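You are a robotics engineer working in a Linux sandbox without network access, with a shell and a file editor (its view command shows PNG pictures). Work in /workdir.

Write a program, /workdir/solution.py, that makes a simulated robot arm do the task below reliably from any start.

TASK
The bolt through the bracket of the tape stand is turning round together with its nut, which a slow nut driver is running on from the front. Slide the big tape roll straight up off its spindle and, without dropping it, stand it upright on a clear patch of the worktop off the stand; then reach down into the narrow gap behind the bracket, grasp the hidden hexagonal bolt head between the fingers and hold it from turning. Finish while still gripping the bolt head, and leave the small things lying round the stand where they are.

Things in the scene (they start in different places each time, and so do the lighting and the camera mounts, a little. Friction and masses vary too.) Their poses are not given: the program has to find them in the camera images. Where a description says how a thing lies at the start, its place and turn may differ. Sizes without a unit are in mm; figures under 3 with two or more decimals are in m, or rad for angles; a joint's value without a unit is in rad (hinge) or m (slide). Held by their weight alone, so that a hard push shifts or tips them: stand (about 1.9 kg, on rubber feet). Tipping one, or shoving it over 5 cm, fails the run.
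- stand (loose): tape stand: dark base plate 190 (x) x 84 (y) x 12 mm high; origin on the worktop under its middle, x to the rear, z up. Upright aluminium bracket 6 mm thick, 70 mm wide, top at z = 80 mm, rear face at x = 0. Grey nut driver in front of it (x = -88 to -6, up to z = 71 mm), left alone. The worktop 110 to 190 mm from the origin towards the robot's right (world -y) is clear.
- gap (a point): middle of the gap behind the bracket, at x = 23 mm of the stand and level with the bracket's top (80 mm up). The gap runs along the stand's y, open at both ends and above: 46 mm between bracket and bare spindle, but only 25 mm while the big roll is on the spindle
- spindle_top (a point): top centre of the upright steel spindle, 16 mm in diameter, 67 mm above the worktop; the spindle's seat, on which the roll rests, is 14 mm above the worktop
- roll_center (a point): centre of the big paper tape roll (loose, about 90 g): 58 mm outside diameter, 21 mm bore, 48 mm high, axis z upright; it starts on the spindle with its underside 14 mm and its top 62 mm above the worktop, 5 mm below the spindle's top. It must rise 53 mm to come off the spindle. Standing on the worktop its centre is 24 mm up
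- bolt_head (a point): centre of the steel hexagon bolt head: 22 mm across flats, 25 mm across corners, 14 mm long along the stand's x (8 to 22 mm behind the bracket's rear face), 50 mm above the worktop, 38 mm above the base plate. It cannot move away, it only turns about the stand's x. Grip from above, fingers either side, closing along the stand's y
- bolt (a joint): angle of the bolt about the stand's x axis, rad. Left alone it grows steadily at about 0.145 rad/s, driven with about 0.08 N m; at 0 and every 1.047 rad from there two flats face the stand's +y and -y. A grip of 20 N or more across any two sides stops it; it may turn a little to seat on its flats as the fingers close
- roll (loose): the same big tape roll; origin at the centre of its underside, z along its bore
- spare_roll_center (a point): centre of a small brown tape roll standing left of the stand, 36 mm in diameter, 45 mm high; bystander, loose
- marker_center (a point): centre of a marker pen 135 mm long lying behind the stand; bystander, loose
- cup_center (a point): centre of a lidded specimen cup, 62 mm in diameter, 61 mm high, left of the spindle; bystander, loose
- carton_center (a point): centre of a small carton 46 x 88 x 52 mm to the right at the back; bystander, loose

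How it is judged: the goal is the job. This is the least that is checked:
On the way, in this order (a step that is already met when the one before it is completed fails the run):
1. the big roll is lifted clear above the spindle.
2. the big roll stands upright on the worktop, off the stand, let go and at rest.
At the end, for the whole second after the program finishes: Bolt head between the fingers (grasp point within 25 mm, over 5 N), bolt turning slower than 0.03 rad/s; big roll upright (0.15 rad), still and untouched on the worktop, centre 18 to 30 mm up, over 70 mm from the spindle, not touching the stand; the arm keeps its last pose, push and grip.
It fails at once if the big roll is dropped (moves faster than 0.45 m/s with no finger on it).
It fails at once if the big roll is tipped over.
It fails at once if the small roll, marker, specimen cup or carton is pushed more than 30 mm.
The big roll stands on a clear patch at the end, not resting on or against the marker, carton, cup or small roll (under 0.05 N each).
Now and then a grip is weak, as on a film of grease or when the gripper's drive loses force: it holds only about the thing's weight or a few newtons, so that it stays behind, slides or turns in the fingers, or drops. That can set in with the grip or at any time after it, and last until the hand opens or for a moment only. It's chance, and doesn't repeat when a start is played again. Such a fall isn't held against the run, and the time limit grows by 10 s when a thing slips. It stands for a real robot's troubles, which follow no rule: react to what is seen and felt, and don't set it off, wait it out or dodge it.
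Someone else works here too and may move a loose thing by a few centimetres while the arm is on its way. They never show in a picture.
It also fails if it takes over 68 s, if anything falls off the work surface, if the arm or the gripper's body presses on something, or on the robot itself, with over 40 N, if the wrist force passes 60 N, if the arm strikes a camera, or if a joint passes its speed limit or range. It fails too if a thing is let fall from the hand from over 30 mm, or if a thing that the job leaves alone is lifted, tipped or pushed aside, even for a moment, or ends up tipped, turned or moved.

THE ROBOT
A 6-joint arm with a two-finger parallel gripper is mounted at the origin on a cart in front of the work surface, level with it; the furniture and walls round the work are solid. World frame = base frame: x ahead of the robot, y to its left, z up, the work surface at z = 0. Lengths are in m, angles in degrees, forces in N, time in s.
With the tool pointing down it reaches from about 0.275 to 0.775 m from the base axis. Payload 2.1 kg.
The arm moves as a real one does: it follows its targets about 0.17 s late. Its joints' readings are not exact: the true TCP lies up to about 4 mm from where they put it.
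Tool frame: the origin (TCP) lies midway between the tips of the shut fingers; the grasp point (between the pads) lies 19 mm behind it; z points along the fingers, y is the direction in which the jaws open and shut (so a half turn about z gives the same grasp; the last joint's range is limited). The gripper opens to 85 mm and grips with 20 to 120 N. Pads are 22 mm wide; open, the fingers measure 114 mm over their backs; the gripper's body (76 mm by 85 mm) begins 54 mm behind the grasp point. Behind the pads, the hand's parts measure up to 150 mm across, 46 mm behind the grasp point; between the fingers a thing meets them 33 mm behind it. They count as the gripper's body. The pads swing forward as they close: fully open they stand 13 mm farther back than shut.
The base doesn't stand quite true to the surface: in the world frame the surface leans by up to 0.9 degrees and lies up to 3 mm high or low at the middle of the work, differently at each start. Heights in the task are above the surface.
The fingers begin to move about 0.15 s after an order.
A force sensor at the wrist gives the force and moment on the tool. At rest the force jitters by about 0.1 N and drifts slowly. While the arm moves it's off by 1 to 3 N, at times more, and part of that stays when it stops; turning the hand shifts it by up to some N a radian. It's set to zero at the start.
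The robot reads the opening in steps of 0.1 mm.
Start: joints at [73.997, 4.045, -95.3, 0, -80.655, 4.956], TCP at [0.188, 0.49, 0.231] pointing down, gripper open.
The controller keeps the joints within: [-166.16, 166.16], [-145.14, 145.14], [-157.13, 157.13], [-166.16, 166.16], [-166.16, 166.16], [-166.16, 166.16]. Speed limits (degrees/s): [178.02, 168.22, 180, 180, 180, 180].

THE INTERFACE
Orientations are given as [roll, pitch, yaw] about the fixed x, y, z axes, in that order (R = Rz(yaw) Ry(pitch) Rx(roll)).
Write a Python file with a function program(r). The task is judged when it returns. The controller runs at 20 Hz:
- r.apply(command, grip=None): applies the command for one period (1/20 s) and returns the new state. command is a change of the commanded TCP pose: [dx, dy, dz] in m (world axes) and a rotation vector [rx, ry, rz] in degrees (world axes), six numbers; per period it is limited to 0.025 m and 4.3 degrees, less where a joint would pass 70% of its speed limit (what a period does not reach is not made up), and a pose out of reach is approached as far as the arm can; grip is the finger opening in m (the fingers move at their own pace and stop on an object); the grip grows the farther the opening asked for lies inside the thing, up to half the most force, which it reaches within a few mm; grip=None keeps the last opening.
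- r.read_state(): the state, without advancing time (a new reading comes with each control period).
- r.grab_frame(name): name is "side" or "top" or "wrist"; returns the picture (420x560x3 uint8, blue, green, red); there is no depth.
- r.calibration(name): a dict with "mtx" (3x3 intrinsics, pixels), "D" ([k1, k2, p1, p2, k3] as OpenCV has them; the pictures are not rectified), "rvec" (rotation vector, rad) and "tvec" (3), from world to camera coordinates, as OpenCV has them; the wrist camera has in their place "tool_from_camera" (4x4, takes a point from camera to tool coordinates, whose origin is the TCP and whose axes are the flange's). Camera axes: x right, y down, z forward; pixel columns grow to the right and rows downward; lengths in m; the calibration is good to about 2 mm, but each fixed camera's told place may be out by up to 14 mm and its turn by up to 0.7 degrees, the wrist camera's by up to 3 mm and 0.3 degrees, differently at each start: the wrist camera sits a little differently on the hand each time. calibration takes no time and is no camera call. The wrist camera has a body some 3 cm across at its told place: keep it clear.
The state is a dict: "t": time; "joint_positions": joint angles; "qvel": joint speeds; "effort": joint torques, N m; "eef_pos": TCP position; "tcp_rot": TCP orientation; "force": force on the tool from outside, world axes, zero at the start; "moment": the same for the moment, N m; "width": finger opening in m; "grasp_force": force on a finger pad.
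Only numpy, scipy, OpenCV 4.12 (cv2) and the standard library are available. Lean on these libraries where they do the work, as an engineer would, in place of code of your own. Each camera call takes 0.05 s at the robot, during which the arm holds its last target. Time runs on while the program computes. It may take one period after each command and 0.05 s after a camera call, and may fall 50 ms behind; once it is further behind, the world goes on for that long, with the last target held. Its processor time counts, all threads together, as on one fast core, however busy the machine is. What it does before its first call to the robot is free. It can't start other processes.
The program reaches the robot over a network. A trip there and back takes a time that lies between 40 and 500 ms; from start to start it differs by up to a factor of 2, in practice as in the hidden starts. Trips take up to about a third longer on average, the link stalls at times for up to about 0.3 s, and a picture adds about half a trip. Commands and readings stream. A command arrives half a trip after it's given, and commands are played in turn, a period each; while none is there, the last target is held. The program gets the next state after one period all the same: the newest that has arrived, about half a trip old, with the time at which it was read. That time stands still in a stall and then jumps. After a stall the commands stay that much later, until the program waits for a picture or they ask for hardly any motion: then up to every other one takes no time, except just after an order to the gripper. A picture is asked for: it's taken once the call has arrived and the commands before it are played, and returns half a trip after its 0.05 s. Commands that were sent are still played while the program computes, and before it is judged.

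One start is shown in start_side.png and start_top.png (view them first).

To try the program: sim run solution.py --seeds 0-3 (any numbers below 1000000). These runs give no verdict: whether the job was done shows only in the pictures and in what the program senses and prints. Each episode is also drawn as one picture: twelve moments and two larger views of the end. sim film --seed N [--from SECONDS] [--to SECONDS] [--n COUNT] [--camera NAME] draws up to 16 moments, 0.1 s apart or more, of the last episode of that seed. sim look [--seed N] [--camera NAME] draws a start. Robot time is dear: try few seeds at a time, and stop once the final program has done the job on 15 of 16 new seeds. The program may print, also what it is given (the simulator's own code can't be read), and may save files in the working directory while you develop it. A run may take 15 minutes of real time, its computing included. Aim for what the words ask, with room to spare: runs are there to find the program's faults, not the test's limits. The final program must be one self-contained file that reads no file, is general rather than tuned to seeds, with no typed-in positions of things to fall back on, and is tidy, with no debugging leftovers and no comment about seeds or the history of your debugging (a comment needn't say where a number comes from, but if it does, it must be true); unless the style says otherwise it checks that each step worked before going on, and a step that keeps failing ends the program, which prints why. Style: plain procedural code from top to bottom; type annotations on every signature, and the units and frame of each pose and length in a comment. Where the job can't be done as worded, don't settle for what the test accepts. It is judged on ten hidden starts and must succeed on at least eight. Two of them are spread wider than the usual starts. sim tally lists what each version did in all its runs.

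View /workdir/start_side.png

View /workdir/start_top.png

```bash
cd /workdir; ls -la; sim --help; sim run --help; sim look --help; sim film --help; nproc; python3 -c "import cv2,scipy,numpy;print(cv2.__version__,scipy.__version__,numpy.__version__)"
```

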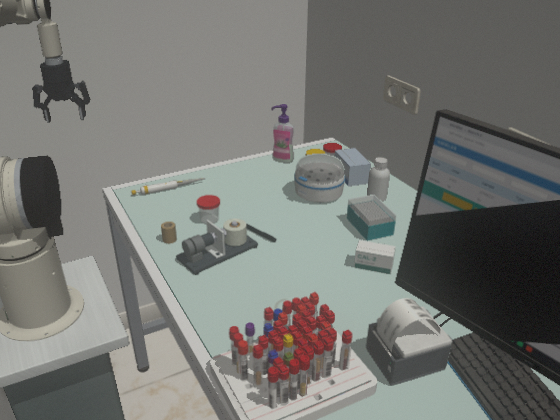

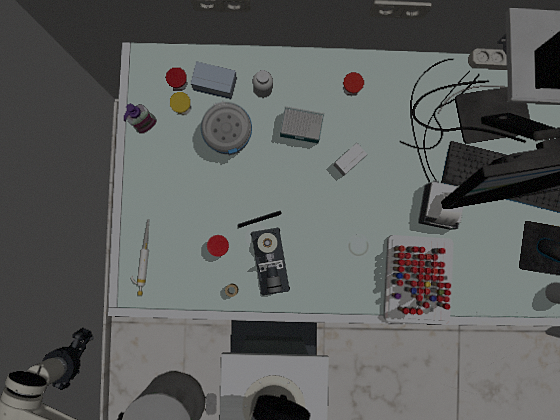

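```text
total 704
drwxr-xr-x  3 agent agent   4096 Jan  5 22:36 .
drwxr-xr-x 23 root  root    4096 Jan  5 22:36 ..
drwxr-xr-x  2 agent agent   4096 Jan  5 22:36 pics
-rw-r--r--  1 agent agent 347832 Jan  1  1970 start_side.png
-rw-r--r--  1 agent agent 357775 Jan  1  1970 start_top.png
usage: sim [-h] {run,look,film,tally} ...

positional arguments:
  {run,look,film,tally}

options:
  -h, --help            show this help message and exit
usage: sim run [-h] [--seeds SEEDS] [--film] program

positional arguments:
  program

options:
  -h, --help     show this help message and exit
  --seeds SEEDS
  --film
usage: sim look [-h] [--seed SEED] [--camera CAMERA]

options:
  -h, --help       show this help message and exit
  --seed SEED
  --camera CAMERA
usage: sim film [-h] [--seed SEED] [--from START] [--to STOP] [--n N]
                [--camera CAMERA]

options:
  -h, --help       show this help message and exit
  --seed SEED
  --from START
  --to STOP
  --n N
  --camera CAMERA
4
4.12.0 1.16.1 2.3.5
```

```bash
cd /workdir; for s in 0 1 2 3 4 5 6 7; do sim look --seed $s --camera top; done; sim look --seed 1;  sim look --seed 1 --camera wrist; ls pics; sim tally
```

```text
picture: /workdir/pics/look_1.png
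picture: /workdir/pics/look_2.png
picture: /workdir/pics/look_3.png
picture: /workdir/pics/look_4.png
picture: /workdir/pics/look_5.png
picture: /workdir/pics/look_6.png
picture: /workdir/pics/look_7.png
picture: /workdir/pics/look_8.png
picture: /workdir/pics/look_9.png
picture: /workdir/pics/look_10.png
look_1.png
look_10.png
look_2.png
look_3.png
look_4.png
look_5.png
look_6.png
look_7.png
look_8.png
look_9.png
no runs yet
```

```bash
cd /workdir; python3 -c "
import cv2,numpy as np
im=[cv2.imread(f'pics/look_{i}.png') for i in range(1,11)]
print([i.shape for i in im])
im=[cv2.resize(i,(560,420)) for i in im]
cv2.imwrite('m.png',np.vstack([np.hstack(im[0:3]),np.hstack(im[3:6]),np.hstack(im[6:8]+[im[9]])]))"
```

View /workdir/m.png

View /workdir/pics/look_9.png

```text
[(420, 560, 3), (420, 560, 3), (420, 560, 3), (420, 560, 3), (420, 560, 3), (420, 560, 3), (420, 560, 3), (420, 560, 3), (420, 560, 3), (420, 560, 3)]
```

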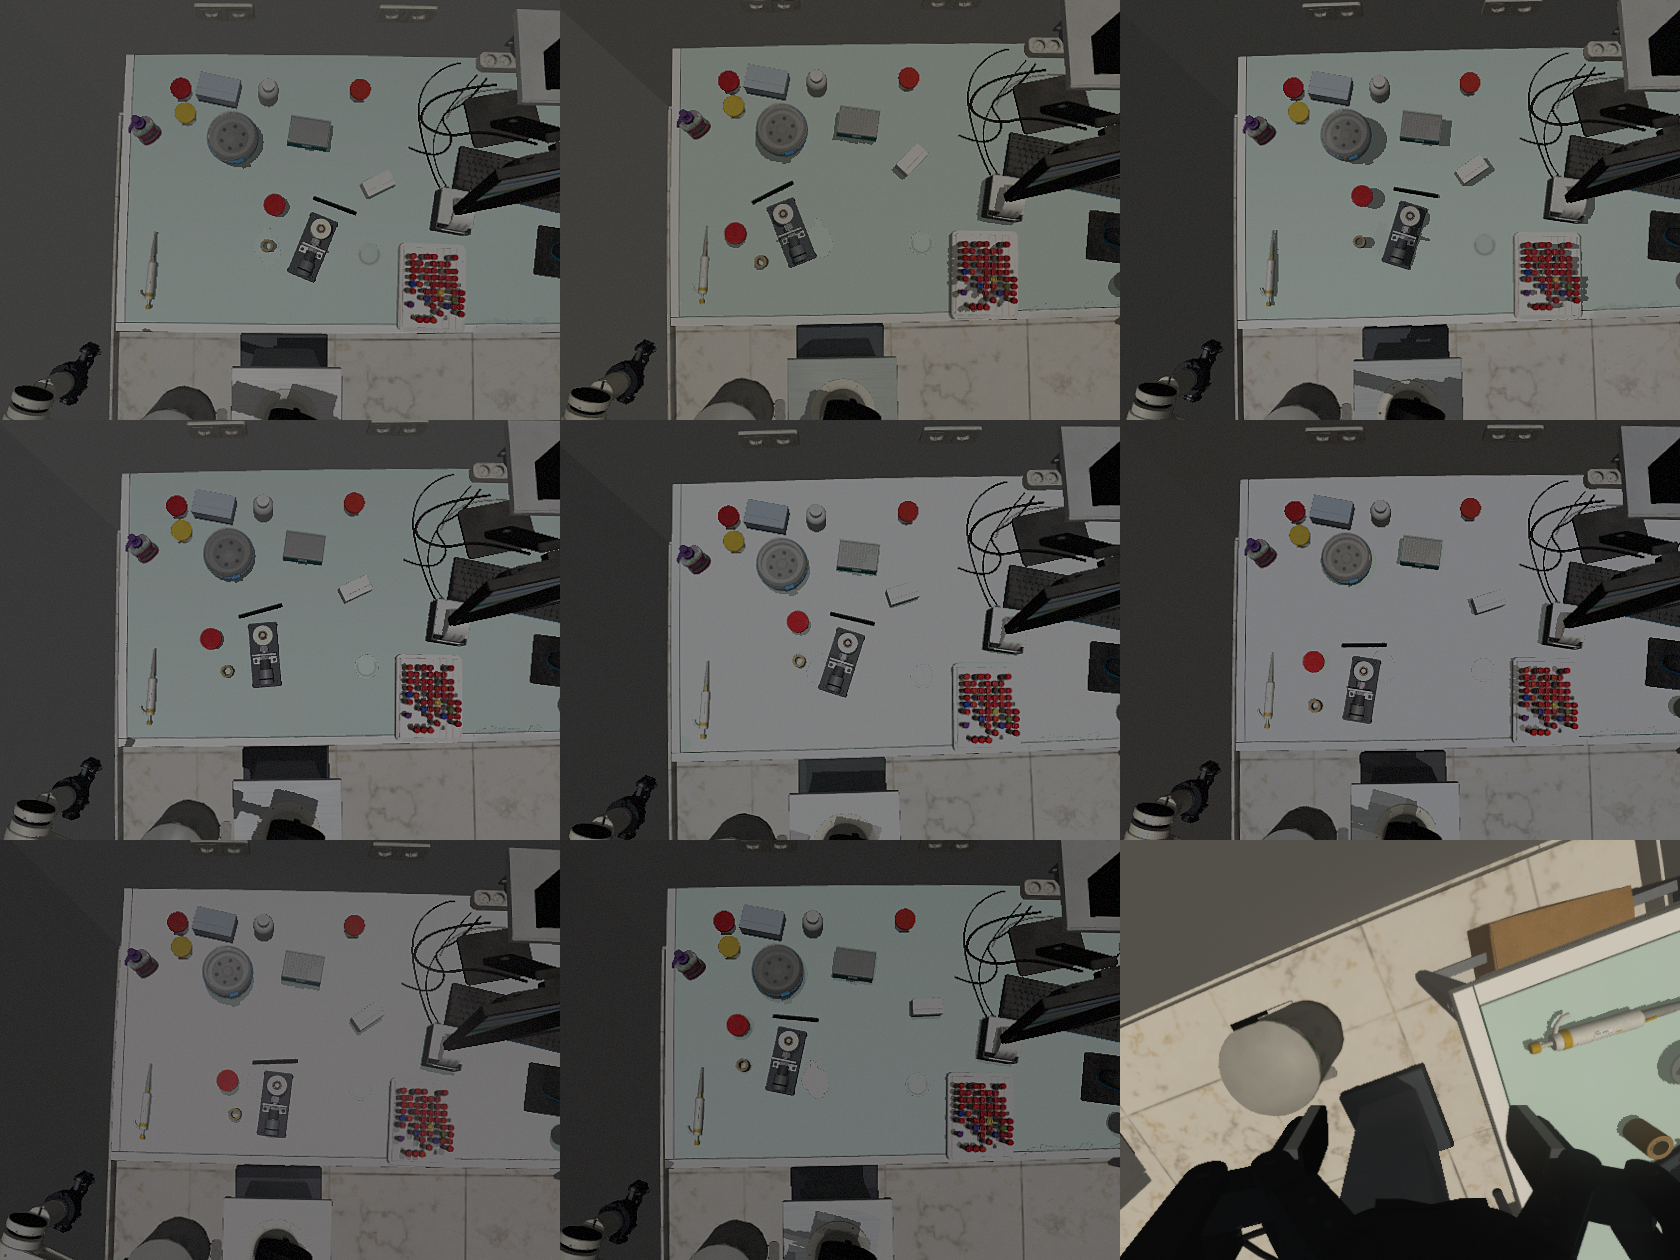

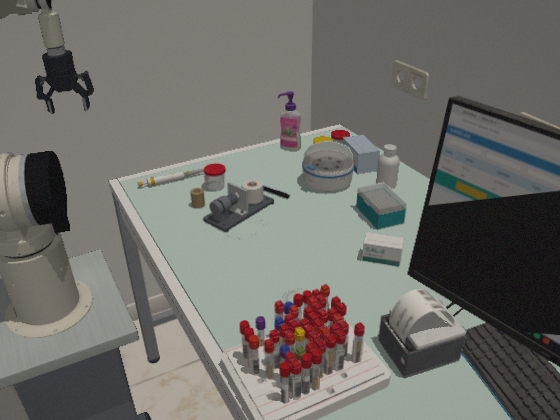

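```bash
cd /workdir; mkdir -p d; cat > e0.py <<'E'
import numpy as np, pickle
def program(r):
    np.set_printoptions(precision=4,suppress=True)
    print(r.read_state())
    c={n:r.calibration(n) for n in ("top","side","wrist")}
    print(c)
    im={}
    for n in c:
        im[n]=r.grab_frame(n); print(r.read_state()['t'])
    pickle.dump((c,im),open('d/e0.pkl','wb'))
    for i in range(20):
        s=r.apply([0,0,0.003*(i<5),0,0,0],0.06); print(s['t'],s['eef_pos'],s['width'],s['force'])
E
sim run e0.py --seeds 0; python3 -c "
import cv2,numpy as np
cv2.imwrite('m.png',np.hstack([cv2.resize(cv2.imread(f'pics/look_{i}.png')[180:320,190:350],None,fx=4,fy=4,interpolation=cv2.INTER_CUBIC) for i in (1,6)]))"
```

View /workdir/m.png

```text
seed 0: ran (3.45 s)
  peaks (forces smoothed over 0.04 s; joint_speed as a share of its limit): {'wrist_N': 0.43, 'joint_speed': 0.03}
  printed:
    {'t': 0.0, 'joint_positions': array([ 73.9972,   4.0465, -95.325 ,   0.0042, -80.6555,   4.9553]), 'qvel': array([ 0.0254, -0.0139, -0.0345, -0.0098, -0.0482, -0.0014]), 'effort': array([ -0.0246, -28.1438,  21.2984,  -0.798 ,  -0.0367,   0.0018]), 'eef_pos': array([0.1877, 0.4901, 0.231 ]), 'tcp_rot': array([-179.9982,    0.0273,   69.0413]), 'force': array([0., 0., 0.]), 'moment': array([-0.    , -0.0006,  0.0004]), 'grasp_force': 0.0, 'width': 0.085436}
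    {'top': {'mtx': array([[540.8995,   0.    , 278.5607],
           [  0.    , 540.8995, 213.5976],
           [  0.    ,   0.    ,   1.    ]]), 'D': array([-0.0791,  0.    ,  0.    ,  0.    ,  0.    ]), 'rvec': array([ 2.166 , -2.1733,  0.0945]), 'tvec': array([0.0277, 0.6008, 1.5442])}, 'side': {'mtx': array([[535.5972,   0.    , 283.7235],
           [  0.    , 535.5972, 211.0788],
           [  0.    ,   0.    ,   1.    ]]), 'D': array([-0.1038,  0.    ,  0.    ,  0.    ,  0.    ]), 'rvec': array([ 2.0321, -0.5639,  0.2818]), 'tvec': array([-0.4933,  0.222 ,  1.1097])}, 'wrist': {'mtx': array([[305.0703,   0.    , 278.7121],
           [  0.    , 305.0703, 210.892 ],
           [  0.    ,   0.    ,   1.    ]]), 'D': array([-0.0316,  0.    ,  0.    ,  0.    ,  0.    ]), 'tool_from_camera': array([[-0.0004, -0.9583, -0.2856,  0.0729],
           [ 1.    , -0.0001, -0.0011, -0.0109],
           [ 0.0011, -0.2856,  0.9583, -0.142 ],
           [ 0.    ,  0.    ,  0.    ,  1.    ]])}}
    0.2333
    0.5917
    0.9167
    0.9667 [0.1877 0.4901 0.231 ] 0.085436 [-0.0346 -0.1291  0.0302]
    1.0333 [0.1877 0.4901 0.231 ] 0.085436 [0.0177 0.0098 0.049 ]
    1.0833 [0.1877 0.4901 0.231 ] 0.085436 [ 0.0005 -0.0542 -0.0281]
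    1.1167 [0.1877 0.4901 0.2311] 0.085436 [-0.0416  0.0653 -0.0031]
    1.175 [0.1877 0.4901 0.231 ] 0.085436 [ 0.0254 -0.1317 -0.0646]
    1.2333 [0.1877 0.49   0.2313] 0.085436 [ 0.0669  0.0067 -0.5451]
    1.275 [0.1876 0.4898 0.2322] 0.085436 [-0.2158 -0.2132 -0.2599]
    1.325 [0.1876 0.4898 0.2342] 0.07985600000000001 [-0.6211  0.0926 -0.3731]
    1.3667 [0.1877 0.49   0.2363] 0.07427600000000001 [-0.2902  1.0103 -0.5929]
    1.4167 [0.1877 0.4902 0.2391] 0.067456 [-0.3739  0.3958 -0.9156]
    1.475 [0.1878 0.4904 0.2422] 0.060512 [-0.0318  0.2486  0.1313]
    1.5333 [0.1878 0.4905 0.2444] 0.060016 [-0.4096  0.4142  0.0509]
    1.575 [0.1878 0.4905 0.2453] 0.060016 [-0.3439  0.2731 -0.0129]
    1.6083 [0.1878 0.4905 0.2456] 0.060016 [-0.1068  0.5082  0.0816]
    1.6667 [0.1878 0.4903 0.2459] 0.060016 [ 0.1523  0.1934 -0.3055]
    1.7333 [0.1877 0.4902 0.246 ] 0.060016 [ 0.0071  0.3116 -0.3822]
    1.7583 [0.1877 0.4902 0.246 ] 0.060016 [ 0.034   0.2367 -0.4864]
    1.8333 [0.1877 0.4902 0.2461] 0.060016 [ 0.0566  0.2279 -0.4333]
    1.8833 [0.1877 0.4902 0.2462] 0.060016 [ 0.1443  0.2403 -0.3997]
    1.9167 [0.1877 0.4902 0.2462] 0.060016 [ 0.1557  0.2144 -0.3635]
seed 0 drawn, picture: /workdir/pics/film_1_0.png
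1 run
```

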